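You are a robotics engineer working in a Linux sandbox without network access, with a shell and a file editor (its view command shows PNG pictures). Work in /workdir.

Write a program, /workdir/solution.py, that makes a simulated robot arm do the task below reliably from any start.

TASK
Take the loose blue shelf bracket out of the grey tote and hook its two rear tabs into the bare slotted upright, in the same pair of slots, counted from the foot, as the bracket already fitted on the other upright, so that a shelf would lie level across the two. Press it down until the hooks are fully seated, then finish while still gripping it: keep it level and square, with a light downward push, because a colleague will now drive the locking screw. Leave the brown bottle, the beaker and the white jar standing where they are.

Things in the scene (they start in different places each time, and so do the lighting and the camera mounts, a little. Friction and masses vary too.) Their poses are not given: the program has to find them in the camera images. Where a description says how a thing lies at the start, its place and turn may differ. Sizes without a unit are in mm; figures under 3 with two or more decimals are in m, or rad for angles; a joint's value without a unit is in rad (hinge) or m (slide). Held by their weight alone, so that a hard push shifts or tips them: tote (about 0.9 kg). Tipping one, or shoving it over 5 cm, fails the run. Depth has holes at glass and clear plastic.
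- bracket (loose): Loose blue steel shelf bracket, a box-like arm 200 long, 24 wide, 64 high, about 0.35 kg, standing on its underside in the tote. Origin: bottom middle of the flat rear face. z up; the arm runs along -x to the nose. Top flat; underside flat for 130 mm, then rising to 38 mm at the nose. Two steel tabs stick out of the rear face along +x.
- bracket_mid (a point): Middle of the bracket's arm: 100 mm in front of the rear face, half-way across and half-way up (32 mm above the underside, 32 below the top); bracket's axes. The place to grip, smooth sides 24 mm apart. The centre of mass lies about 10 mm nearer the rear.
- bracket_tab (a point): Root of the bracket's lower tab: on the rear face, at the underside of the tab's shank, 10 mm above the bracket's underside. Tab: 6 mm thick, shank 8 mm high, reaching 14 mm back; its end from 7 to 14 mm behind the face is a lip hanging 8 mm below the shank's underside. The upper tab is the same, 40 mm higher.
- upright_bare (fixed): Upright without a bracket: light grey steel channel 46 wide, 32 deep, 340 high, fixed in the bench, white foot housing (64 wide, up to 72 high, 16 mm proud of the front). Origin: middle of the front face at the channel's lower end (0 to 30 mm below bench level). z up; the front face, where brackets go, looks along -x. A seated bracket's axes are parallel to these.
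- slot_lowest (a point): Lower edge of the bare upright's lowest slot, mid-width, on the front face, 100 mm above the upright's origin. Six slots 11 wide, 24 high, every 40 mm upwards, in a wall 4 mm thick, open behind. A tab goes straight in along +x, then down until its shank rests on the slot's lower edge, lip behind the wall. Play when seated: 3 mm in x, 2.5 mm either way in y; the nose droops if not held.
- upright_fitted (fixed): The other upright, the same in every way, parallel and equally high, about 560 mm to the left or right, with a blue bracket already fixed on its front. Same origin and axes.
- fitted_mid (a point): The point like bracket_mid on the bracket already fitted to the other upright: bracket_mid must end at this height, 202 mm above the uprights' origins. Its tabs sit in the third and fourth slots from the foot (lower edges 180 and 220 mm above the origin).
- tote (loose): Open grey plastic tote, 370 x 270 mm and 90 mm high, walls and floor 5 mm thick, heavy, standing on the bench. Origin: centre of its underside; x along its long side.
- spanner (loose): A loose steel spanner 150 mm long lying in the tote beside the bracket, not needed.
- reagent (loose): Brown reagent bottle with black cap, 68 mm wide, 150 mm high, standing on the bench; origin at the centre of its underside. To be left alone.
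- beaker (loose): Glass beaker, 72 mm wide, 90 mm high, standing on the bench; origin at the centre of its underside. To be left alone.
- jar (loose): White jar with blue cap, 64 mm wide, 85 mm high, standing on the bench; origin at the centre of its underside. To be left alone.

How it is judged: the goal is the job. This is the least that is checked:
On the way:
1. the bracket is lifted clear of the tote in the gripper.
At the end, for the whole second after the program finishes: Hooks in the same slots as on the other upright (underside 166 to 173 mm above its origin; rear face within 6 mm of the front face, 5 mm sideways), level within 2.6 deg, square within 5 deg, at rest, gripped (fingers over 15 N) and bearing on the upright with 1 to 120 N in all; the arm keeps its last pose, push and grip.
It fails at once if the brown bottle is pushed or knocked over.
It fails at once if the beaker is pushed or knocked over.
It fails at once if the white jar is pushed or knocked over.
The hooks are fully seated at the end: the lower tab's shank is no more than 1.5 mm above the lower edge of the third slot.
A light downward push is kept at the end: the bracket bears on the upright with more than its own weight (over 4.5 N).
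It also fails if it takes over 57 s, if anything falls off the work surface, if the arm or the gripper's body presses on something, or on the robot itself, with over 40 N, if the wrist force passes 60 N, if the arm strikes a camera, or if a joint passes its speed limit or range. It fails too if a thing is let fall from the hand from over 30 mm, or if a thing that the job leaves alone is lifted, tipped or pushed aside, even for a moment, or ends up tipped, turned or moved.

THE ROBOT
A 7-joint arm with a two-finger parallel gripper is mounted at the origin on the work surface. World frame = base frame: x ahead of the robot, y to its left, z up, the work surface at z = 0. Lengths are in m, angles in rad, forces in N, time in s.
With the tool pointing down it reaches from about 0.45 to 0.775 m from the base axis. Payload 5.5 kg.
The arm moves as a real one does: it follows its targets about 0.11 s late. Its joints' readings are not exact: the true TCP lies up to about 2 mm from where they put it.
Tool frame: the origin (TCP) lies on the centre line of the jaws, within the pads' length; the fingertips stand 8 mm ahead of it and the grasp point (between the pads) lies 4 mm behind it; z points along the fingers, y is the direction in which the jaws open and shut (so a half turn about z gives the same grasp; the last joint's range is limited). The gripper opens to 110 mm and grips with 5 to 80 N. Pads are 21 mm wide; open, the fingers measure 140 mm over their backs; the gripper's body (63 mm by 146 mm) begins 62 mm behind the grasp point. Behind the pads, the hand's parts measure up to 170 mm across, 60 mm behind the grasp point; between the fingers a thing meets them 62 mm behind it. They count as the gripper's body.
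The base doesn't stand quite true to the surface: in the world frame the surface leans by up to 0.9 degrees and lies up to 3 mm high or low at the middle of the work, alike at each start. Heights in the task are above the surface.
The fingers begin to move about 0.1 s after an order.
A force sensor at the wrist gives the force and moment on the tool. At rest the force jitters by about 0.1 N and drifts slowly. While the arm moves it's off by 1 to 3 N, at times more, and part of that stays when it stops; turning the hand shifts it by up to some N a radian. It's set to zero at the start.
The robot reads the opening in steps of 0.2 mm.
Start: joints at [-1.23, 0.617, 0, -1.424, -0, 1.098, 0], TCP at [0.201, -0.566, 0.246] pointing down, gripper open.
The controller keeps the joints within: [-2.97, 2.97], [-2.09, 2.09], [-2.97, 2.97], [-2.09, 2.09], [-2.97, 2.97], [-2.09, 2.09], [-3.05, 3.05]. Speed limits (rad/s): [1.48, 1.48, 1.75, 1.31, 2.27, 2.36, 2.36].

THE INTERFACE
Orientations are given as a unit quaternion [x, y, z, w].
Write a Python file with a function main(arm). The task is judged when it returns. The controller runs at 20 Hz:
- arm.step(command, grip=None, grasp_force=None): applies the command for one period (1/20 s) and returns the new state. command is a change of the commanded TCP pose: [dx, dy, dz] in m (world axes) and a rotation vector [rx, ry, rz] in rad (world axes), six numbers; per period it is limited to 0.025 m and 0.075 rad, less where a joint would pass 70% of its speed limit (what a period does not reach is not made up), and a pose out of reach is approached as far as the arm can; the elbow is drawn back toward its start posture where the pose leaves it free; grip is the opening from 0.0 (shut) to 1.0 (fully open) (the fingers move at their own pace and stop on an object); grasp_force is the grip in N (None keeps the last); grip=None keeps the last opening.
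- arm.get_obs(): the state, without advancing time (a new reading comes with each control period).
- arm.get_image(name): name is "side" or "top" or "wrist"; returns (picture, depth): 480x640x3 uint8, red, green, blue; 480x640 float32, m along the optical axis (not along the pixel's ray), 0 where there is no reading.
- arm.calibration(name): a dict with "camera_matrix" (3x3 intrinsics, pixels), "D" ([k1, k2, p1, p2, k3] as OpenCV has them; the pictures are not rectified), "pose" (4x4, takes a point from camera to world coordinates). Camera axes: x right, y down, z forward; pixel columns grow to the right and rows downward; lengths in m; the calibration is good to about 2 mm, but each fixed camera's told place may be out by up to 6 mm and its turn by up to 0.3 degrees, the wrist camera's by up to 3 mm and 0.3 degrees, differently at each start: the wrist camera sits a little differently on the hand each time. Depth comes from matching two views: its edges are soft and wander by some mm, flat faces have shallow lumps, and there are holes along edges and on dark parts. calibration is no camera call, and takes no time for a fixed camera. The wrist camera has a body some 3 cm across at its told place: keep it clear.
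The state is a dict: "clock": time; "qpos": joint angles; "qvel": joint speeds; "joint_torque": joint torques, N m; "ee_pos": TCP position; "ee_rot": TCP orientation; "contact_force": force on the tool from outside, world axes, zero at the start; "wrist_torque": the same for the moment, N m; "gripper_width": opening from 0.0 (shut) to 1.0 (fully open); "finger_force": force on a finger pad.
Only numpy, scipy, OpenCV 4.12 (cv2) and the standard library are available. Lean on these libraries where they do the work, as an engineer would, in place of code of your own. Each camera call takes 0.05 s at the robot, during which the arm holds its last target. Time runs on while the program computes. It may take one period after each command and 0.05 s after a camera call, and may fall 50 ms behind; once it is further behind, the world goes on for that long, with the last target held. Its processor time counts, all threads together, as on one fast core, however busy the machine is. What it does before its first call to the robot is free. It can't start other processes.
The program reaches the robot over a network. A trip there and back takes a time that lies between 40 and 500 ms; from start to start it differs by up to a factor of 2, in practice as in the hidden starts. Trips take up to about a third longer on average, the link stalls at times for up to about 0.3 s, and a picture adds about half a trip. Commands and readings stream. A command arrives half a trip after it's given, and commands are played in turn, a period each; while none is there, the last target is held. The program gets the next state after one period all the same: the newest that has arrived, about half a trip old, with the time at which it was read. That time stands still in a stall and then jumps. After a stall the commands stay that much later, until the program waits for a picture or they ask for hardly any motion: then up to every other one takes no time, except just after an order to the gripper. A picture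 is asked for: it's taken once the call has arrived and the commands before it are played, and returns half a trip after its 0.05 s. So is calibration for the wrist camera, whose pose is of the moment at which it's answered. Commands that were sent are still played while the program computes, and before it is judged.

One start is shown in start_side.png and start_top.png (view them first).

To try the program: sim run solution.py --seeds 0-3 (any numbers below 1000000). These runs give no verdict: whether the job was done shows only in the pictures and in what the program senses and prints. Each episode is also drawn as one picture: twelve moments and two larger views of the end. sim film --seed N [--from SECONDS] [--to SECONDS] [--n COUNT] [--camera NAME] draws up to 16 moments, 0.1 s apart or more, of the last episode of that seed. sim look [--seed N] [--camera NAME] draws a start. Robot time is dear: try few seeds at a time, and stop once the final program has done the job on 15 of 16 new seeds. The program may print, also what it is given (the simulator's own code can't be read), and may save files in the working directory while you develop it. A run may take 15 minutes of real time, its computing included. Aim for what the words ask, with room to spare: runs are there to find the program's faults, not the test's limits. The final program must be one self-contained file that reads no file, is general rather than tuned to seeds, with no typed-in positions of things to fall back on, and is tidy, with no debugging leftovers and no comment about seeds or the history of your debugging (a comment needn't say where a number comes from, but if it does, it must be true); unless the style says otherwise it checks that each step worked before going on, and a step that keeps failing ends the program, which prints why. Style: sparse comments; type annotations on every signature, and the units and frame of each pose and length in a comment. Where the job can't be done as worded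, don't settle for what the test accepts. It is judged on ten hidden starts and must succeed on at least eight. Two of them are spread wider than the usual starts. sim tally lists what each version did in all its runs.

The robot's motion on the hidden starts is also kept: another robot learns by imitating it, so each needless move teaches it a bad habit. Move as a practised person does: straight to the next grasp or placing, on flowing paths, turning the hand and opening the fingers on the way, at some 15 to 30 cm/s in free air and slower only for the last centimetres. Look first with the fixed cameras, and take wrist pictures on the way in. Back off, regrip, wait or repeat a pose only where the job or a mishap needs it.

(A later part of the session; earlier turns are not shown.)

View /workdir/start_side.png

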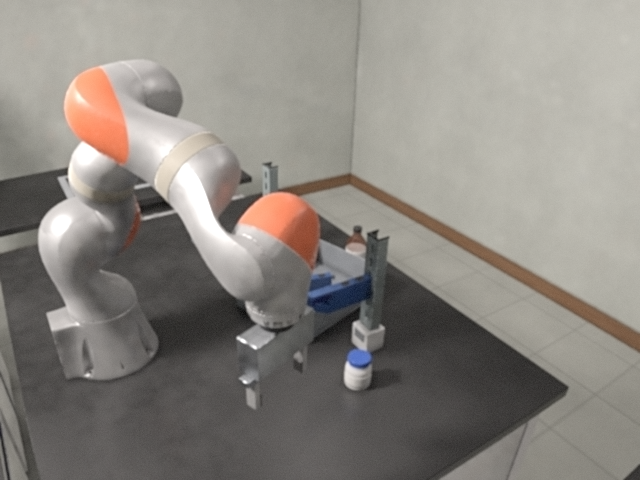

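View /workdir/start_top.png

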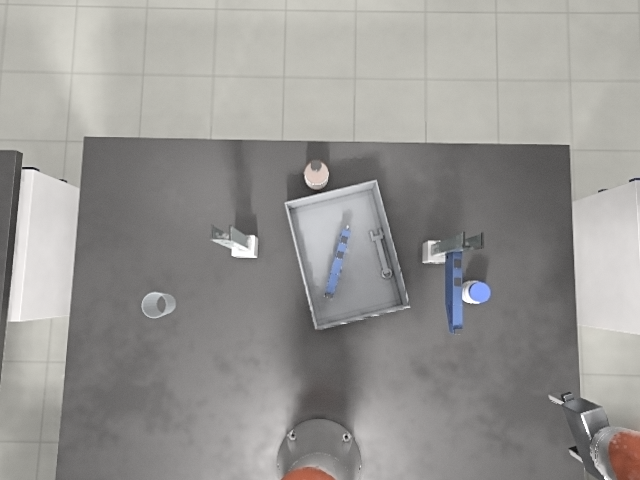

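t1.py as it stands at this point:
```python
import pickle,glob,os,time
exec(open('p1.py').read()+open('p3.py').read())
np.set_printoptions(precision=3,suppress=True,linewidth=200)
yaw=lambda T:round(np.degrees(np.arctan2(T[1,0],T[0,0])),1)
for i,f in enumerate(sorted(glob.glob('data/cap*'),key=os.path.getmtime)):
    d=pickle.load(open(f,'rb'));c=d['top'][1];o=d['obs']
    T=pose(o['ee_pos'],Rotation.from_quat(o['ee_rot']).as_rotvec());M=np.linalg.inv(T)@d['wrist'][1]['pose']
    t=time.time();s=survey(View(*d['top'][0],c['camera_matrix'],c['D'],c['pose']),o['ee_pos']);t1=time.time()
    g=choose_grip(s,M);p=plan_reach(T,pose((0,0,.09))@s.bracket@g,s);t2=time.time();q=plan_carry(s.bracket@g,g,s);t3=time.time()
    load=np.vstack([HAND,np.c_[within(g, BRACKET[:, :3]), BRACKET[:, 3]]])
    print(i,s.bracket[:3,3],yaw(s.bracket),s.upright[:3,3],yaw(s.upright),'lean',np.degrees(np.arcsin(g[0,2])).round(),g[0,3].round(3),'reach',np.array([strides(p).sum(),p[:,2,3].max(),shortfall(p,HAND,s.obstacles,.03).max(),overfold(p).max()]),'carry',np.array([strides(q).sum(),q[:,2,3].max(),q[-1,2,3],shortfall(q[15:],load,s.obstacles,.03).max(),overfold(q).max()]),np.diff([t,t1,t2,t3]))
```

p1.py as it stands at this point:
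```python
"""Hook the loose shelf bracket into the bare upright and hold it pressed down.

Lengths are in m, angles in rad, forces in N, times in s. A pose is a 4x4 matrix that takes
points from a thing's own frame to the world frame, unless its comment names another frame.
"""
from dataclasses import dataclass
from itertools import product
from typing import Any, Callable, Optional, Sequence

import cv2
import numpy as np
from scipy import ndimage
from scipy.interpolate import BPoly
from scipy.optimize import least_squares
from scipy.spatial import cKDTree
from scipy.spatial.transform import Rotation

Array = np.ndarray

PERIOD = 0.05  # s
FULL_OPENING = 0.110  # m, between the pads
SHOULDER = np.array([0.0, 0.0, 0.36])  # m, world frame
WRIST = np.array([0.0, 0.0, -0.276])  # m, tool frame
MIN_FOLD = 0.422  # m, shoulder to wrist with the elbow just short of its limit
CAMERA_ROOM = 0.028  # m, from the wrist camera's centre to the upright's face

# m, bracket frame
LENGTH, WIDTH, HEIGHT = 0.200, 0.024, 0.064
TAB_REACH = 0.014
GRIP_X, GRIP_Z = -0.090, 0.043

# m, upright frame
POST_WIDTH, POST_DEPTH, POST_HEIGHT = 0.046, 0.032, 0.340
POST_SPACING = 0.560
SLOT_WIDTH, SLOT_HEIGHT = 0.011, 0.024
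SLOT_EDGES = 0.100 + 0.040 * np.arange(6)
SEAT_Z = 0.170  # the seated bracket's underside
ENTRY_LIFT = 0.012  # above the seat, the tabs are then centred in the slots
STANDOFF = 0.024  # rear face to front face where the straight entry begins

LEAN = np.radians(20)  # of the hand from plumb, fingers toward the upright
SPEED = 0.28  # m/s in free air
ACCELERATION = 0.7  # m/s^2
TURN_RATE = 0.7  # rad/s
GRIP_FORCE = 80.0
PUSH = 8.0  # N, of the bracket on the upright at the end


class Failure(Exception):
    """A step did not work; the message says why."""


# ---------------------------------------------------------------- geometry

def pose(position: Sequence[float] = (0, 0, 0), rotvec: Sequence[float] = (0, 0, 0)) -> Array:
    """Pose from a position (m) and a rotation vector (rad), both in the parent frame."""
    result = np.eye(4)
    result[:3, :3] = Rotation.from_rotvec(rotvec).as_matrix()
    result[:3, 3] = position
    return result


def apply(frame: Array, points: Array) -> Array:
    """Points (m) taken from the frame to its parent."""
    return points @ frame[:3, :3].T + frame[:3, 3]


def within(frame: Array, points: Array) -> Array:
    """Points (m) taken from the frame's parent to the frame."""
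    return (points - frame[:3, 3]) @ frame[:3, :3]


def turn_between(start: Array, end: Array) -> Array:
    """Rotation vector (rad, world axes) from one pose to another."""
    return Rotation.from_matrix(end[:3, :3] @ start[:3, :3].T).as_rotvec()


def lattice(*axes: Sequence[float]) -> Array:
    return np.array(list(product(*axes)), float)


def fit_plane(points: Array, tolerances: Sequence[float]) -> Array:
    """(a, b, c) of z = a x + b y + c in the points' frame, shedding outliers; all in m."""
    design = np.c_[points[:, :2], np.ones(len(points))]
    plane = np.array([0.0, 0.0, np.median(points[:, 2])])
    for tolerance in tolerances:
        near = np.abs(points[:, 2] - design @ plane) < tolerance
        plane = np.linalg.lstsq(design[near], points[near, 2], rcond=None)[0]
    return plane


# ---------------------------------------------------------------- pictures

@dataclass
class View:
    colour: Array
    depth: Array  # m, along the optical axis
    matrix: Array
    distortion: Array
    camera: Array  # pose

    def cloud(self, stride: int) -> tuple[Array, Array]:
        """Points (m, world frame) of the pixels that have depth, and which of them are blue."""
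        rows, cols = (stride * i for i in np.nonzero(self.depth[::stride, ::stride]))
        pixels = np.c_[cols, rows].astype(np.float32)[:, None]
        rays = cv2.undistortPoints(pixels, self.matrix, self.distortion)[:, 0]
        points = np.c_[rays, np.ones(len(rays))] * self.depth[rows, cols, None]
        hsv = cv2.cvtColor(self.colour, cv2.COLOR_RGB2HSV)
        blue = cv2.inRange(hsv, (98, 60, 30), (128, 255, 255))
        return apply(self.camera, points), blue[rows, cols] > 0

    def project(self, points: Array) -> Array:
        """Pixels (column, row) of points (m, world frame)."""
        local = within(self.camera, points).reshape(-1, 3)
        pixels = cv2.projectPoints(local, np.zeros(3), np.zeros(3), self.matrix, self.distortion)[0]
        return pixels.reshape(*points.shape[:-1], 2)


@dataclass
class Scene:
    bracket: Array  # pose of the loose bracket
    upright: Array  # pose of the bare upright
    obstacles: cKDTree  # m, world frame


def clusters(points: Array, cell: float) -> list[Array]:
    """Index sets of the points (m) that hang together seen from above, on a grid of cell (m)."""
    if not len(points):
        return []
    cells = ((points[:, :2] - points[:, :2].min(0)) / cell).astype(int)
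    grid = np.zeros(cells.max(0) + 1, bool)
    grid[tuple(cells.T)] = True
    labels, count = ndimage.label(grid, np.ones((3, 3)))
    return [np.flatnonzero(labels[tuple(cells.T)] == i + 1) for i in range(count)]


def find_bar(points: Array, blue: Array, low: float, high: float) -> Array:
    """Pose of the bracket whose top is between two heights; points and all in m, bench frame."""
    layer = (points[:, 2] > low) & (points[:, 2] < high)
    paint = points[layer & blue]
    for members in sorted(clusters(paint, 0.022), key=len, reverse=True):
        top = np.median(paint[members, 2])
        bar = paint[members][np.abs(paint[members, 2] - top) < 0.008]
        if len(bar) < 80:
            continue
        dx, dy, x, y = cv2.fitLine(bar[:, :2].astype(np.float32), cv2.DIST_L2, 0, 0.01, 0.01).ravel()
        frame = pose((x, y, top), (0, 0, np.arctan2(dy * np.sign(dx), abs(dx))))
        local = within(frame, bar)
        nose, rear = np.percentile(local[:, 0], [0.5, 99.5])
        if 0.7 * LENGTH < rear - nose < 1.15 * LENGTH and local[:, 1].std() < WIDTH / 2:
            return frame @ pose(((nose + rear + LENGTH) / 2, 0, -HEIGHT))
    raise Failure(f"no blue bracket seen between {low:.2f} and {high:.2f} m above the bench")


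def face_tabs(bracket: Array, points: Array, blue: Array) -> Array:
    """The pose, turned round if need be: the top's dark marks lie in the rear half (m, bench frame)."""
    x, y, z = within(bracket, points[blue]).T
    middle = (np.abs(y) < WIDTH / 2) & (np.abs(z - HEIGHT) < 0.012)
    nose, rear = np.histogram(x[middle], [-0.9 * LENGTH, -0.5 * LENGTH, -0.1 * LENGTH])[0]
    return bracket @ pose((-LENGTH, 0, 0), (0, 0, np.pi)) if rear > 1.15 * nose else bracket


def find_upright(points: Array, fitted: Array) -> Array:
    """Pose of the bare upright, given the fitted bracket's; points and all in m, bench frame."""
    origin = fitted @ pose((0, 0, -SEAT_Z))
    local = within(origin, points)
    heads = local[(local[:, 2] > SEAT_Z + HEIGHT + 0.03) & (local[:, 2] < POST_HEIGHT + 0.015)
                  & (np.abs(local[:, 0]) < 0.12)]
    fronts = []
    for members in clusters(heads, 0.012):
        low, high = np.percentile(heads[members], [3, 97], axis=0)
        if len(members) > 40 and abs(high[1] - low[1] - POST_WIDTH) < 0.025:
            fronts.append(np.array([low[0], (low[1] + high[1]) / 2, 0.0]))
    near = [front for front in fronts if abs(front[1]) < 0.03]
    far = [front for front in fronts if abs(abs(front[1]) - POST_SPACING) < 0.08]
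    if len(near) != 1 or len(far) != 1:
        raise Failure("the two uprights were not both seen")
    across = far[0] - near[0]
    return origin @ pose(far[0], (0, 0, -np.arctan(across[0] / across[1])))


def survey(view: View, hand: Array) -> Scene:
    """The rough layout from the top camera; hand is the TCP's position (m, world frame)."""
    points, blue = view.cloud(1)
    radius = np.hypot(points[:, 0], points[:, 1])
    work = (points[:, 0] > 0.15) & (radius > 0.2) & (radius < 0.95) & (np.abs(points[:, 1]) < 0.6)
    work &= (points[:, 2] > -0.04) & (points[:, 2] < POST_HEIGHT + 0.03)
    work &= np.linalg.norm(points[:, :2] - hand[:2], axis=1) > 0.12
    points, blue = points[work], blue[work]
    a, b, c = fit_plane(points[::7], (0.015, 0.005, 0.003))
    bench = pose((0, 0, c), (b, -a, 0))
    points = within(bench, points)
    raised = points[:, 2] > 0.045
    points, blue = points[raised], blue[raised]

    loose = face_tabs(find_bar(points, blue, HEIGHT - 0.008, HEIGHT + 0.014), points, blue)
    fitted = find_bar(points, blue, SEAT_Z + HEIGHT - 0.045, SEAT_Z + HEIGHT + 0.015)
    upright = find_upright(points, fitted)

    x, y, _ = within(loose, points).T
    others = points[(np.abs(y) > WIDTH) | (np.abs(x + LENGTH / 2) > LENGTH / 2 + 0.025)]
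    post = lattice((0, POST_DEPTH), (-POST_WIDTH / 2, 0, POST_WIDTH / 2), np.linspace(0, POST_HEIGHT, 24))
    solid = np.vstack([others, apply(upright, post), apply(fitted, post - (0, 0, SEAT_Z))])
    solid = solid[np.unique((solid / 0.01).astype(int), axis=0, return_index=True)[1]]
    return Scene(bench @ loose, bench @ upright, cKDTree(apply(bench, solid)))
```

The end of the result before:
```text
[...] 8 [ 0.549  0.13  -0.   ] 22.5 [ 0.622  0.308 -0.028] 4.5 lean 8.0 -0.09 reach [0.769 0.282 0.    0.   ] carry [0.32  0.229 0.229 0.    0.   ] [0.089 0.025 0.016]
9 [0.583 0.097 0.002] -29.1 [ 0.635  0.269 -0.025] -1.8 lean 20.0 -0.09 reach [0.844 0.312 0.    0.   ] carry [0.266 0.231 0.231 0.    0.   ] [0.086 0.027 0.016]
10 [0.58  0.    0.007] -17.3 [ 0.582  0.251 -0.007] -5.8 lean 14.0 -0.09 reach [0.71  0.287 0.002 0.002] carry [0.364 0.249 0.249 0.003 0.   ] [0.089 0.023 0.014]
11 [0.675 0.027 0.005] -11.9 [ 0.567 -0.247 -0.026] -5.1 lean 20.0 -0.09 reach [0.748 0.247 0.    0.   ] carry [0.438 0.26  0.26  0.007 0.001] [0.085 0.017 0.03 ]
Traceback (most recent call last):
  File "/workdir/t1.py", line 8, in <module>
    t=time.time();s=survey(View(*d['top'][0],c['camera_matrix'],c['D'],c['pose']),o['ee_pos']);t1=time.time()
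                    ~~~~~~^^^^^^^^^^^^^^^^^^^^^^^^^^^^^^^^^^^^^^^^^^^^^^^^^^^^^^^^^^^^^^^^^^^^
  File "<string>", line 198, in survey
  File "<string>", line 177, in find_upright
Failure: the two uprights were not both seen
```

```bash
cd /workdir; sed -i 's/clusters(heads, 0.012)/clusters(heads, POST_WIDTH)/; s/((nose + rear + LENGTH) \/ 2, 0, -HEIGHT)/((nose + rear + PAINTED) \/ 2, 0, -HEIGHT)/; s/^TAB_REACH = /PAINTED = 0.188  # the blue part of the top, from the rear face\nTAB_REACH = /; s/pose((-LENGTH, 0, 0), (0, 0, np.pi))/pose((-PAINTED, 0, 0), (0, 0, np.pi))/' p1.py; python3 t1.py | tail -3
cat > rec.py <<'E'

import pickle
_main = main
class Rec:
    def __init__(s,a): s.a=a; s.log=[]; s.im=[]; s.cal={}
    def step(s,c,*k):
        o=s.a.step(c,*k); s.log.append((np.array(c),o)); return o
    def get_obs(s): return s.a.get_obs()
    def calibration(s,n):
        c=s.a.calibration(n); s.cal.setdefault(n,(c,s.a.get_obs())); return c
    def get_image(s,n):
        r=s.a.get_image(n); s.im.append((n,r,s.a.get_obs(),len(s.log))); return r
def main(arm):
    r=Rec(arm)
    try: _main(r)
    finally:
        key='%.5f'%r.cal['top'][0]['pose'][0][3]; print('key',key)
        pickle.dump((r.log,r.im,r.cal),open(f'/workdir/data/run_{key}.pkl','wb'))
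E
cat > e1.py <<'E'
def main(arm):
    r=Robot(arm); s=survey(r.overview(),r.target[:3,3]); g=choose_grip(s,r.mount)
    r.follow(plan_reach(r.target,pose((0,0,.09))@s.bracket@g,s),opening=.056)
    v=r.close_up()
    p,b=v.cloud(2); q=within(s.bracket,p[b]); top=np.percentile(q[:,2],70); q=q[abs(q[:,2]-top)<.004]
    off=(np.percentile(q[:,0],99.7),np.mean(np.percentile(q[:,1],[2,98])),top-HEIGHT); print(off)
    G=s.bracket@pose(off)@g
    r.follow(curve(r.target,[],G),.2)
    for i in range(16): r.step(r.target,0.)
    r.follow(plan_carry(G,g,s))
    r.close_up()
    for i in range(6): r.step(r.target)
E
cat p1.py p3.py e1.py rec.py > x.py; sim run x.py --seeds 0-1;sim run x.py --seeds 3; ls pics
cat > show.py <<'E'
import pickle,glob,os,sys,cv2,numpy as np
fs=sorted(glob.glob('data/run*'),key=os.path.getmtime)[-int(sys.argv[1]):]
rows=[]
for f in fs:
    log,im,cal=pickle.load(open(f,'rb'))
    de=im[2][1][1];c=cv2.applyColorMap(np.uint8(np.clip((de-.05)/.4,0,1)*255),cv2.COLORMAP_TURBO);c[de==0]=0
    rows.append(np.hstack([im[1][1][0][...,::-1],im[2][1][0][...,::-1],c]))
cv2.imwrite('a.png',np.vstack(rows))
E
python3 show.py 3
```

View /workdir/a.png

```text
11 [0.669 0.028 0.005] -11.9 [ 0.567 -0.247 -0.026] -5.1 lean 20.0 -0.09 reach [0.746 0.247 0.    0.   ] carry [0.437 0.26  0.26  0.007 0.002] [0.057 0.009 0.017]
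12 [ 0.559 -0.007 -0.002] 2.5 [ 0.492  0.205 -0.022] -7.4 lean -8.0 -0.125 reach [0.649 0.284 0.    0.   ] carry [0.492 0.375 0.375 0.    0.   ] [0.057 0.013 0.042]
13 [0.619 0.025 0.003] -9.8 [ 0.538 -0.23  -0.007] -3.8 lean 14.0 -0.09 reach [0.716 0.246 0.    0.   ] carry [0.471 0.339 0.329 0.007 0.   ] [0.056 0.008 0.024]
seed 0: ran (9.52 s, 0.15 s of it while the program computed)
  peaks (forces smoothed over 0.04 s; joint_speed as a share of its limit): {'wrist_N': 5.92, 'joint_speed': 0.7}
  printed:
    (np.float64(-0.004713893568268224), np.float64(-0.0007197109771923853), np.float64(-0.0004561350803355263))
    key 0.47854
seed 1: ran (9.35 s, 0.15 s of it while the program computed)
  peaks (forces smoothed over 0.04 s; joint_speed as a share of its limit): {'wrist_N': 5.53, 'joint_speed': 0.51}
  printed:
    (np.float64(-0.00051762711376368), np.float64(-0.005796248101767236), np.float64(0.007909207207655755))
    key 0.46085
seed 0 drawn, picture: /workdir/pics/film_16_0.png
seed 1 drawn, picture: /workdir/pics/film_16_1.png
2 run
seed 3: ran (10.12 s, 0.06 s of it while the program computed)
  peaks (forces smoothed over 0.04 s; joint_speed as a share of its limit): {'wrist_N': 5.97, 'joint_speed': 0.69}
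  printed:
    (np.float64(-0.001334111999213508), np.float64(0.0030899897814265047), np.float64(0.00044549888369670165))
    key 0.48525
seed 3 drawn, picture: /workdir/pics/film_17_3.png
1 run
film_16_0.png
film_16_1.png
film_17_3.png
```

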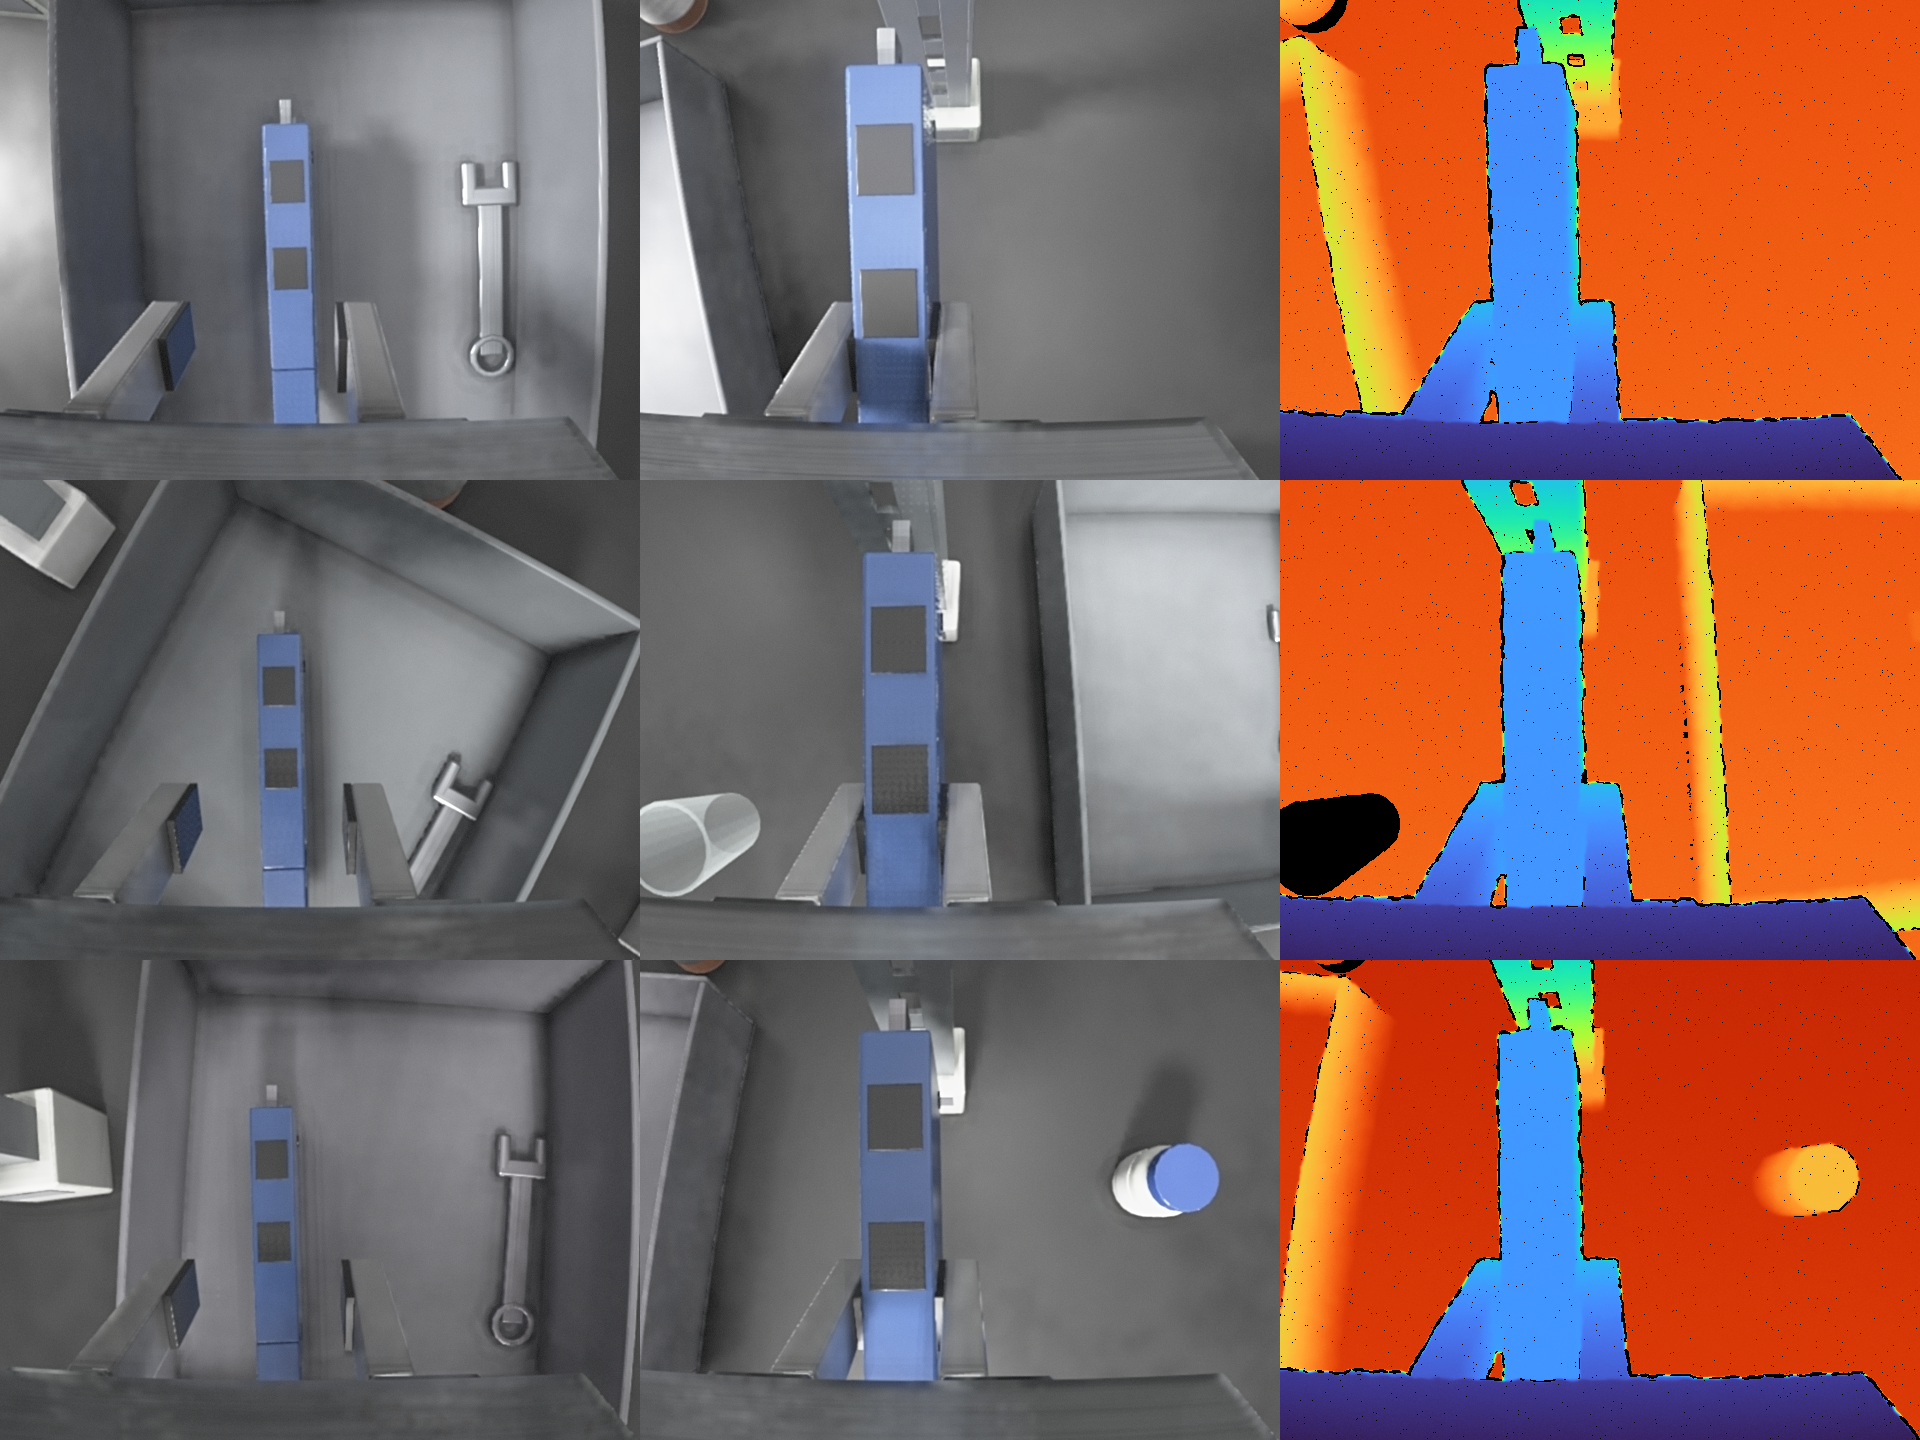

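```bash
cd /workdir; cat > lg.py <<'E'
import pickle,sys,numpy as np
from scipy.spatial.transform import Rotation as R
np.set_printoptions(precision=2,suppress=True,linewidth=220,floatmode='fixed',sign=' ')
log,im,cal=pickle.load(open(f'data/run_{sys.argv[1]}.pkl','rb'))
a,b,st=map(int,sys.argv[2:5])
o=cal['wrist'][1];p=o['ee_pos'].copy();r=R.from_quat(o['ee_rot'])
print([(n,o['clock'],k) for n,_,o,k in im],len(log))
for i,(c,o) in enumerate(log):
    p=p+c[:3];r=R.from_rotvec(c[3:])*r
    v=abs(o['qvel'])/[1.48,1.48,1.75,1.31,2.27,2.36,2.36]
    if a<=i<b and i%st==0: print(i,'%.2f'%o['clock'],(p*1e3).round(1),(o['ee_pos']-p)*1e3,'%.2f'%np.degrees((R.from_quat(o['ee_rot'])*r.inv()).magnitude()),'j',v.argmax()+1,'%.2f q4 %.2f'%(v.max(),o['qpos'][3]),'F',o['contact_force'],o['wrist_torque'],'%.1f %.0f'%(o['gripper_width']*110,o['finger_force']))
E
python3 lg.py 0.48525 0 999 3; python3 lg.py 0.47854 0 999 4
```

View /workdir/pics/film_17_3.png

```text
[('top', 0.275, 0), ('wrist', 4.125, 71), ('wrist', 8.4, 151)] 157
0 0.39 [ 202.10 -563.70  246.20] [-1.51 -1.80 -0.72] 0.01 j 6 0.00 q4 -1.42 F [-0.02  0.00  0.03] [-0.00  0.00 -0.00] 110.1 0
3 0.54 [ 208.90 -555.50  249.70] [-8.03 -9.61 -4.01] 0.06 j 4 0.02 q4 -1.43 F [-0.73 -0.69 -0.27] [-0.05  0.04  0.00] 110.1 0
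6 0.69 [ 225.50 -534.40  257.70] [-20.50 -25.76 -10.02] 0.51 j 4 0.09 q4 -1.44 F [-0.95 -1.50 -0.59] [-0.09  0.06  0.00] 74.5 0
9 0.84 [ 248.00 -502.60  268.20] [-30.81 -42.51 -14.45] 1.66 j 4 0.21 q4 -1.46 F [-0.91 -0.58 -1.14] [-0.09  0.05 -0.00] 56.8 0
12 0.99 [ 269.80 -468.60  277.60] [-32.37 -49.44 -14.27] 2.95 j 4 0.31 q4 -1.52 F [ 0.05 -0.44 -0.39] [-0.03  0.02 -0.00] 56.0 0
15 1.14 [ 290.40 -433.70  285.70] [-30.83 -51.58 -12.44] 4.07 j 4 0.31 q4 -1.58 F [ 0.47  1.55 -0.39] [ 0.12 -0.00 -0.00] 56.0 0
18 1.28 [ 310.10 -397.90  292.60] [-31.41 -56.51 -11.44] 5.34 j 4 0.31 q4 -1.64 F [ 0.19 -0.58 -0.33] [ 0.00  0.03  0.00] 56.0 0
21 1.44 [ 328.90 -361.40  298.20] [-28.90 -55.89  -9.15] 6.03 j 4 0.31 q4 -1.70 F [ 0.76 -0.17  0.31] [ 0.03  0.05  0.00] 56.0 0
24 1.58 [ 346.90 -324.30  302.70] [-28.74 -58.82  -7.62] 6.95 j 4 0.29 q4 -1.76 F [-0.57 -0.59  0.47] [ 0.05  0.08 -0.00] 56.0 0
27 1.74 [ 364.20 -286.80  305.90] [-26.53 -57.53  -5.37] 7.25 j 4 0.27 q4 -1.82 F [ 0.79 -1.07  0.55] [ 0.06  0.10 -0.00] 56.0 0
30 1.89 [ 380.80 -249.00  307.70] [-25.56 -58.18  -3.36] 7.63 j 4 0.24 q4 -1.87 F [ 0.47 -0.59 -1.29] [ 0.08  0.15 -0.00] 56.0 0
33 2.04 [ 396.90 -210.80  308.10] [-24.62 -58.65  -1.18] 7.84 j 1 0.24 q4 -1.91 F [-0.92 -0.44  0.22] [ 0.10  0.19 -0.00] 56.0 0
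36 2.18 [ 412.40 -172.40  306.80] [-24.63 -61.18   1.19] 8.18 j 1 0.27 q4 -1.95 F [-0.17 -0.13 -0.36] [ 0.11  0.23  0.00] 56.0 0
39 2.33 [ 427.30 -133.90  303.70] [-23.76 -61.44   4.01] 8.08 j 1 0.29 q4 -1.98 F [ 0.35  0.48 -0.08] [ 0.11  0.28  0.00] 56.0 0
42 2.48 [441.70 -95.50 298.40] [-22.88 -61.50   7.31] 7.81 j 1 0.32 q4 -2.01 F [-0.41 -0.43 -0.17] [ 0.11  0.31 -0.00] 56.0 0
45 2.63 [455.50 -57.20 290.40] [-21.98 -61.28  11.29] 7.38 j 1 0.29 q4 -2.03 F [ 0.82  0.13 -0.90] [ 0.11  0.35 -0.01] 56.0 0
48 2.78 [468.50 -19.60 278.90] [-20.87 -60.57  16.31] 6.78 j 1 0.36 q4 -2.04 F [-0.10 -0.74  0.17] [ 0.10  0.37  0.00] 56.0 0
51 2.94 [ 480.70   16.60  263.10] [-18.86 -56.81  22.17] 5.79 j 1 0.39 q4 -2.04 F [-0.64 -0.20 -0.41] [ 0.10  0.42 -0.00] 56.0 0
54 3.09 [ 491.60   50.10  241.40] [-17.05 -53.40  30.49] 4.90 j 1 0.45 q4 -2.05 F [-1.73 -0.18 -0.02] [ 0.10  0.45 -0.00] 56.0 0
57 3.23 [ 500.30   78.10  212.40] [-14.77 -48.14  42.35] 4.01 j 1 0.49 q4 -2.04 F [-0.06 -0.14  0.44] [ 0.11  0.46  0.01] 56.0 0
60 3.38 [ 505.70   96.00  176.80] [-10.04 -34.62  53.32] 2.73 j 1 0.52 q4 -2.04 F [-0.62  0.14  0.49] [ 0.12  0.48  0.00] 56.0 0
63 3.52 [ 507.30  101.50  149.40] [ -4.46 -16.87  50.53] 1.36 j 1 0.46 q4 -2.04 F [-0.14  1.57  0.04] [ 0.14  0.49  0.03] 56.0 0
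66 3.67 [ 507.50  102.00  138.20] [-1.08 -4.57 30.08] 0.39 j 1 0.35 q4 -2.04 F [ 0.07  0.98 -1.26] [ 0.14  0.54  0.02] 56.0 0
69 3.84 [ 507.50  102.10  135.80] [-0.27 -0.45  7.89] 0.05 j 1 0.15 q4 -2.04 F [-0.32  0.20 -1.39] [ 0.08  0.56  0.00] 56.0 0
72 4.22 [ 507.50  102.20  132.40] [ 0.05 -0.13  3.44] 0.01 j 1 0.00 q4 -2.04 F [-0.31  0.01 -0.08] [ 0.06  0.53 -0.01] 56.0 0
75 4.36 [ 507.30  102.80  114.80] [ 0.31 -0.69 19.95] 0.02 j 1 0.06 q4 -2.04 F [-0.37 -0.45  1.01] [ 0.06  0.51 -0.01] 56.0 0
78 4.51 [ 506.90  103.90   86.10] [ 0.64 -1.36 37.89] 0.04 j 1 0.19 q4 -2.05 F [-0.36  0.19  1.13] [ 0.06  0.50 -0.00] 56.0 0
81 4.67 [ 506.60  104.80   59.60] [ 0.62 -1.37 40.03] 0.04 j 1 0.27 q4 -2.05 F [-0.14 -0.06  0.81] [ 0.05  0.52 -0.01] 56.0 0
84 4.79 [ 506.50  105.30   47.00] [ 0.49 -0.98 30.33] 0.04 j 2 0.31 q4 -2.05 F [-0.07 -0.13 -1.07] [ 0.07  0.54 -0.01] 56.0 0
87 4.97 [ 506.50  105.30   46.20] [-0.09 -0.20  6.21] 0.03 j 2 0.15 q4 -2.04 F [-0.60  0.21 -1.78] [ 0.07  0.56  0.00] 56.0 0
90 5.12 [ 506.50  105.30   46.20] [-0.13 -0.04  0.49] 0.02 j 2 0.02 q4 -2.04 F [-0.08 -0.04 -0.56] [ 0.06  0.54 -0.01] 52.9 0
93 5.27 [ 506.50  105.30   46.20] [-0.01 -0.03  0.08] 0.00 j 2 0.00 q4 -2.04 F [-1.62  0.11  3.31] [ 0.02  0.58 -0.02] 23.6 79
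96 5.41 [ 506.50  105.30   46.20] [-0.02 -0.02  0.08] 0.01 j 4 0.00 q4 -2.04 F [-1.83  0.13  3.55] [ 0.01  0.59 -0.01] 23.6 79
99 5.56 [ 506.50  105.30   46.20] [-0.00 -0.05  0.09] 0.01 j 3 0.00 q4 -2.04 F [-1.94  0.15  3.70] [ 0.02  0.59 -0.02] 23.6 79
102 5.72 [ 506.50  105.30   48.10] [-0.01 -0.03 -1.86] 0.01 j 4 0.00 q4 -2.04 F [-1.98  0.08  3.78] [ 0.02  0.60 -0.02] 23.6 79
105 5.86 [ 506.50  105.20   59.90] [ -0.04   0.02 -13.50] 0.02 j 2 0.01 q4 -2.04 F [-0.44 -0.04 -4.95] [ 0.07  0.79 -0.01] 23.6 79
108 6.03 [ 506.60  103.50   87.90] [ -0.40   1.67 -35.47] 0.12 j 2 0.14 q4 -2.04 F [-0.60 -0.06 -5.65] [ 0.09  0.80 -0.00] 23.6 79
111 6.17 [ 507.30   91.70  126.30] [ -1.06  13.01 -54.27] 0.37 j 2 0.32 q4 -2.05 F [-0.60 -0.16 -5.56] [ 0.12  0.80 -0.01] 23.6 79
114 6.33 [ 508.00   65.90  158.40] [ -1.09  33.19 -52.70] 0.65 j 1 0.54 q4 -2.05 F [-0.83  1.68 -4.02] [ 0.20  0.76  0.04] 23.6 79
117 6.47 [ 507.80   32.10  182.30] [  0.03  49.57 -42.72] 0.89 j 1 0.66 q4 -2.06 F [-0.07  1.03 -3.01] [ 0.18  0.72  0.03] 23.6 79
120 6.62 [506.50  -5.10 200.50] [  1.80  55.68 -31.11] 1.04 j 1 0.69 q4 -2.06 F [ 0.13  1.55 -2.69] [ 0.12  0.72  0.01] 23.6 79
123 6.78 [503.80 -43.90 214.80] [  3.68  59.59 -24.62] 1.14 j 1 0.69 q4 -2.06 F [ 0.48  1.06 -3.24] [ 0.09  0.71 -0.00] 23.6 79
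126 6.92 [499.80 -83.60 226.30] [  5.69  61.54 -19.86] 1.19 j 1 0.66 q4 -2.06 F [ 0.17  0.19 -3.21] [ 0.06  0.73 -0.01] 23.6 79
129 7.07 [ 494.30 -123.60  235.40] [  8.06  64.63 -16.72] 1.21 j 1 0.63 q4 -2.05 F [ 0.19 -0.19 -3.04] [ 0.04  0.73 -0.00] 23.6 79
132 7.19 [ 487.30 -163.80  242.50] [ 11.36  71.73 -14.98] 1.24 j 1 0.59 q4 -2.04 F [-0.10 -0.29 -3.70] [ 0.04  0.72 -0.00] 23.6 79
135 7.32 [ 478.60 -204.00  247.90] [ 15.24  78.51 -12.97] 1.21 j 1 0.54 q4 -2.02 F [-0.38 -0.22 -3.28] [ 0.02  0.73 -0.01] 23.6 79
138 7.53 [ 468.10 -244.00  251.50] [16.97 70.55 -8.35] 0.92 j 1 0.27 q4 -1.99 F [ 0.82  2.56 -4.31] [ 0.22  0.72  0.06] 23.6 79
141 7.67 [ 457.00 -279.90  253.30] [20.85 73.69 -6.03] 0.63 j 1 0.38 q4 -1.96 F [-0.19 -0.19 -3.53] [ 0.05  0.72  0.00] 23.6 79
144 7.83 [ 449.30 -301.50  253.70] [18.05 55.89 -3.03] 0.32 j 1 0.34 q4 -1.93 F [-0.46 -1.35 -3.17] [-0.04  0.74 -0.03] 23.6 79
147 7.97 [ 446.60 -308.80  253.80] [10.07 29.10 -1.27] 0.13 j 1 0.22 q4 -1.89 F [-1.10 -1.48 -3.47] [-0.12  0.76 -0.06] 23.6 79
150 8.12 [ 446.60 -308.80  253.80] [ 2.81  8.82 -0.88] 0.08 j 7 0.11 q4 -1.87 F [-0.93 -2.20 -3.39] [-0.15  0.80 -0.07] 23.6 79
153 8.55 [ 446.60 -308.80  253.80] [-0.05  1.26 -0.81] 0.03 j 3 0.00 q4 -1.86 F [-0.32 -0.17 -3.78] [-0.00  0.75 -0.02] 23.6 79
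156 8.72 [ 446.60 -308.80  253.80] [-0.07  1.24 -0.81] 0.04 j 3 0.04 q4 -1.86 F [-0.37  0.03 -3.81] [ 0.01  0.74 -0.00] 23.6 79
[('top', 0.225, 0), ('wrist', 4.1667, 72), ('wrist', 7.8167, 141)] 147
0 0.42 [ 201.70 -563.70  246.40] [-1.18 -1.83 -0.86] 0.01 j 1 0.00 q4 -1.42 F [-0.04  0.02  0.00] [ 0.00  0.01  0.00] 110.1 0
4 0.63 [ 211.10 -548.60  253.20] [ -8.67 -13.67  -6.26] 0.24 j 4 0.07 q4 -1.43 F [-0.65 -0.54 -0.62] [-0.04  0.02 -0.00] 93.0 0
8 0.82 [ 234.80 -510.50  266.70] [-22.52 -36.07 -12.79] 2.02 j 4 0.21 q4 -1.47 F [-1.67 -1.97 -0.55] [-0.10  0.07 -0.01] 57.0 0
12 1.02 [ 263.40 -464.60  277.60] [-29.06 -47.13 -11.37] 4.90 j 4 0.32 q4 -1.54 F [ 1.27  0.57  0.43] [ 0.04 -0.04 -0.00] 56.0 0
16 1.23 [ 292.40 -418.10  284.00] [-29.41 -47.90  -6.73] 7.14 j 4 0.34 q4 -1.63 F [-0.04 -0.02  0.15] [ 0.01  0.05  0.00] 56.0 0
20 1.42 [ 319.00 -375.30  286.50] [-28.40 -46.27  -2.90] 8.45 j 4 0.31 q4 -1.71 F [-0.54  0.33 -0.53] [ 0.04  0.09  0.00] 56.0 0
24 1.62 [ 342.60 -337.40  286.30] [-24.22 -39.44   0.10] 8.17 j 4 0.24 q4 -1.79 F [-0.21  0.95  0.66] [ 0.06  0.13 -0.01] 56.0 0
28 1.82 [ 364.70 -302.00  284.20] [-22.57 -36.65   2.08] 8.15 j 4 0.19 q4 -1.84 F [-0.54  0.31  0.13] [ 0.04  0.20 -0.00] 56.0 0
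32 2.02 [ 385.90 -267.90  280.50] [-21.68 -35.20   3.79] 8.14 j 4 0.15 q4 -1.89 F [-0.23  0.20 -0.45] [ 0.03  0.25 -0.01] 56.0 0
36 2.23 [ 406.70 -234.40  275.10] [-20.48 -33.26   5.24] 7.80 j 7 0.15 q4 -1.92 F [-0.97  0.24  0.08] [ 0.01  0.30 -0.01] 56.0 0
40 2.43 [ 427.80 -200.60  268.00] [-20.63 -33.42   6.95] 7.78 j 7 0.14 q4 -1.95 F [-0.79 -0.04 -0.67] [-0.01  0.36 -0.02] 56.0 0
44 2.63 [ 449.40 -165.80  258.70] [-21.23 -34.46   9.13] 7.77 j 1 0.17 q4 -1.97 F [-1.09 -0.57 -0.12] [-0.05  0.38 -0.01] 56.0 0
48 2.82 [ 472.50 -128.80  246.30] [-24.39 -39.56  12.96] 8.40 j 1 0.20 q4 -1.98 F [-1.17 -0.28 -0.03] [-0.08  0.43 -0.02] 56.0 0
52 3.03 [498.10 -87.70 228.80] [-25.05 -40.71  17.00] 7.71 j 1 0.21 q4 -1.99 F [-1.03 -1.23  0.98] [-0.13  0.46 -0.02] 56.0 0
56 3.23 [524.50 -45.30 205.30] [-25.76 -42.11  22.94] 6.57 j 1 0.32 q4 -1.98 F [-0.88 -1.15 -0.42] [-0.16  0.49 -0.02] 56.0 0
60 3.41 [548.90  -6.00 175.50] [-27.17 -44.44  32.59] 5.06 j 1 0.38 q4 -1.96 F [-1.83 -0.98  0.32] [-0.18  0.51 -0.02] 56.0 0
64 3.63 [ 564.80   19.40  148.00] [-15.69 -25.86  27.23] 1.56 j 1 0.38 q4 -1.92 F [-1.25 -0.15 -1.41] [-0.18  0.49 -0.00] 56.0 0
68 3.82 [ 569.40   26.90  137.40] [-5.98 -9.49 12.78] 0.22 j 1 0.23 q4 -1.89 F [ 0.18  0.30 -1.55] [-0.18  0.49 -0.01] 56.0 0
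72 4.23 [ 569.40   26.90  136.60] [-0.01  0.07  0.91] 0.01 j 3 0.00 q4 -1.88 F [-1.20 -0.74 -0.25] [-0.22  0.52 -0.03] 56.0 0
76 4.43 [ 568.50   26.20  116.30] [  0.85   0.50  18.08] 0.02 j 2 0.07 q4 -1.88 F [-1.17 -0.65  0.43] [-0.22  0.49 -0.03] 56.0 0
80 4.62 [ 566.80   25.10   77.50] [  1.77   1.01  35.77] 0.04 j 2 0.22 q4 -1.89 F [-0.72 -1.19  0.83] [-0.22  0.49 -0.03] 56.0 0
84 4.83 [ 565.60   24.30   50.40] [  1.20   0.76  25.38] 0.01 j 2 0.25 q4 -1.89 F [-1.09 -0.86 -1.66] [-0.24  0.54 -0.02] 56.0 0
88 5.01 [ 565.50   24.20   47.00] [ 0.06  0.16  5.26] 0.03 j 2 0.10 q4 -1.89 F [-1.02 -1.09 -1.67] [-0.24  0.55 -0.02] 56.0 0
92 5.23 [ 565.50   24.20   47.00] [-0.06  0.01  0.10] 0.00 j 7 0.01 q4 -1.89 F [-1.27 -1.08 -0.20] [-0.23  0.53 -0.02] 27.1 0
96 5.43 [ 565.50   24.20   47.00] [-0.10 -0.01  0.02] 0.01 j 5 0.01 q4 -1.89 F [-2.90 -0.96  2.15] [-0.24  0.66 -0.01] 23.6 79
100 5.62 [ 565.50   24.20   47.00] [-0.09 -0.02  0.03] 0.01 j 5 0.01 q4 -1.89 F [-2.88 -0.95  2.13] [-0.24  0.66 -0.01] 23.6 79
104 5.82 [ 565.50   24.20   50.50] [-0.12 -0.03 -3.54] 0.01 j 5 0.01 q4 -1.89 F [-2.74 -0.91  1.98] [-0.23  0.66 -0.01] 23.6 79
108 6.03 [ 565.40   24.70   78.30] [ -0.28  -0.53 -26.47] 0.63 j 2 0.11 q4 -1.89 F [-1.17 -0.85 -6.15] [-0.38  0.81 -0.03] 23.6 79
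112 6.22 [ 563.00   34.50  129.30] [  1.95  -9.91 -52.79] 3.55 j 2 0.30 q4 -1.90 F [-1.15 -2.76 -6.03] [-0.43  0.79 -0.05] 23.6 79
116 6.42 [ 555.00   68.30  172.10] [  7.95 -33.66 -44.90] 6.15 j 2 0.41 q4 -1.91 F [-1.33 -2.99 -4.20] [-0.44  0.72 -0.08] 23.6 79
120 6.62 [ 543.50  116.30  197.90] [ 12.04 -49.90 -28.94] 7.68 j 1 0.69 q4 -1.92 F [-1.48 -1.05 -2.52] [-0.21  0.75 -0.04] 23.6 79
124 6.83 [ 531.10  168.50  213.20] [ 14.79 -61.84 -21.63] 8.70 j 1 0.70 q4 -1.92 F [-0.76 -1.38 -3.40] [-0.15  0.80 -0.03] 23.6 79
128 7.03 [ 518.30  222.10  221.80] [ 17.92 -74.73 -18.34] 8.84 j 1 0.70 q4 -1.91 F [-0.88 -1.77 -3.90] [-0.13  0.80 -0.05] 23.6 79
132 7.22 [ 507.20  268.60  225.10] [ 16.97 -70.21 -13.38] 6.21 j 1 0.60 q4 -1.87 F [-0.99  0.03 -3.99] [ 0.04  0.82 -0.02] 23.6 79
136 7.43 [ 502.50  288.10  225.50] [ 10.25 -42.56 -10.06] 3.74 j 1 0.26 q4 -1.83 F [-1.56  1.90 -4.03] [ 0.20  0.84  0.03] 23.6 79
140 7.62 [ 502.10  289.80  225.50] [  5.90 -24.88  -9.57] 3.29 j 7 0.05 q4 -1.80 F [-1.47  1.09 -4.63] [ 0.18  0.85  0.02] 23.6 79
144 8.01 [ 502.10  289.80  225.50] [  5.29 -22.41  -9.52] 3.23 j 3 0.01 q4 -1.80 F [-0.91 -0.40 -4.26] [ 0.07  0.82 -0.02] 23.6 79
```

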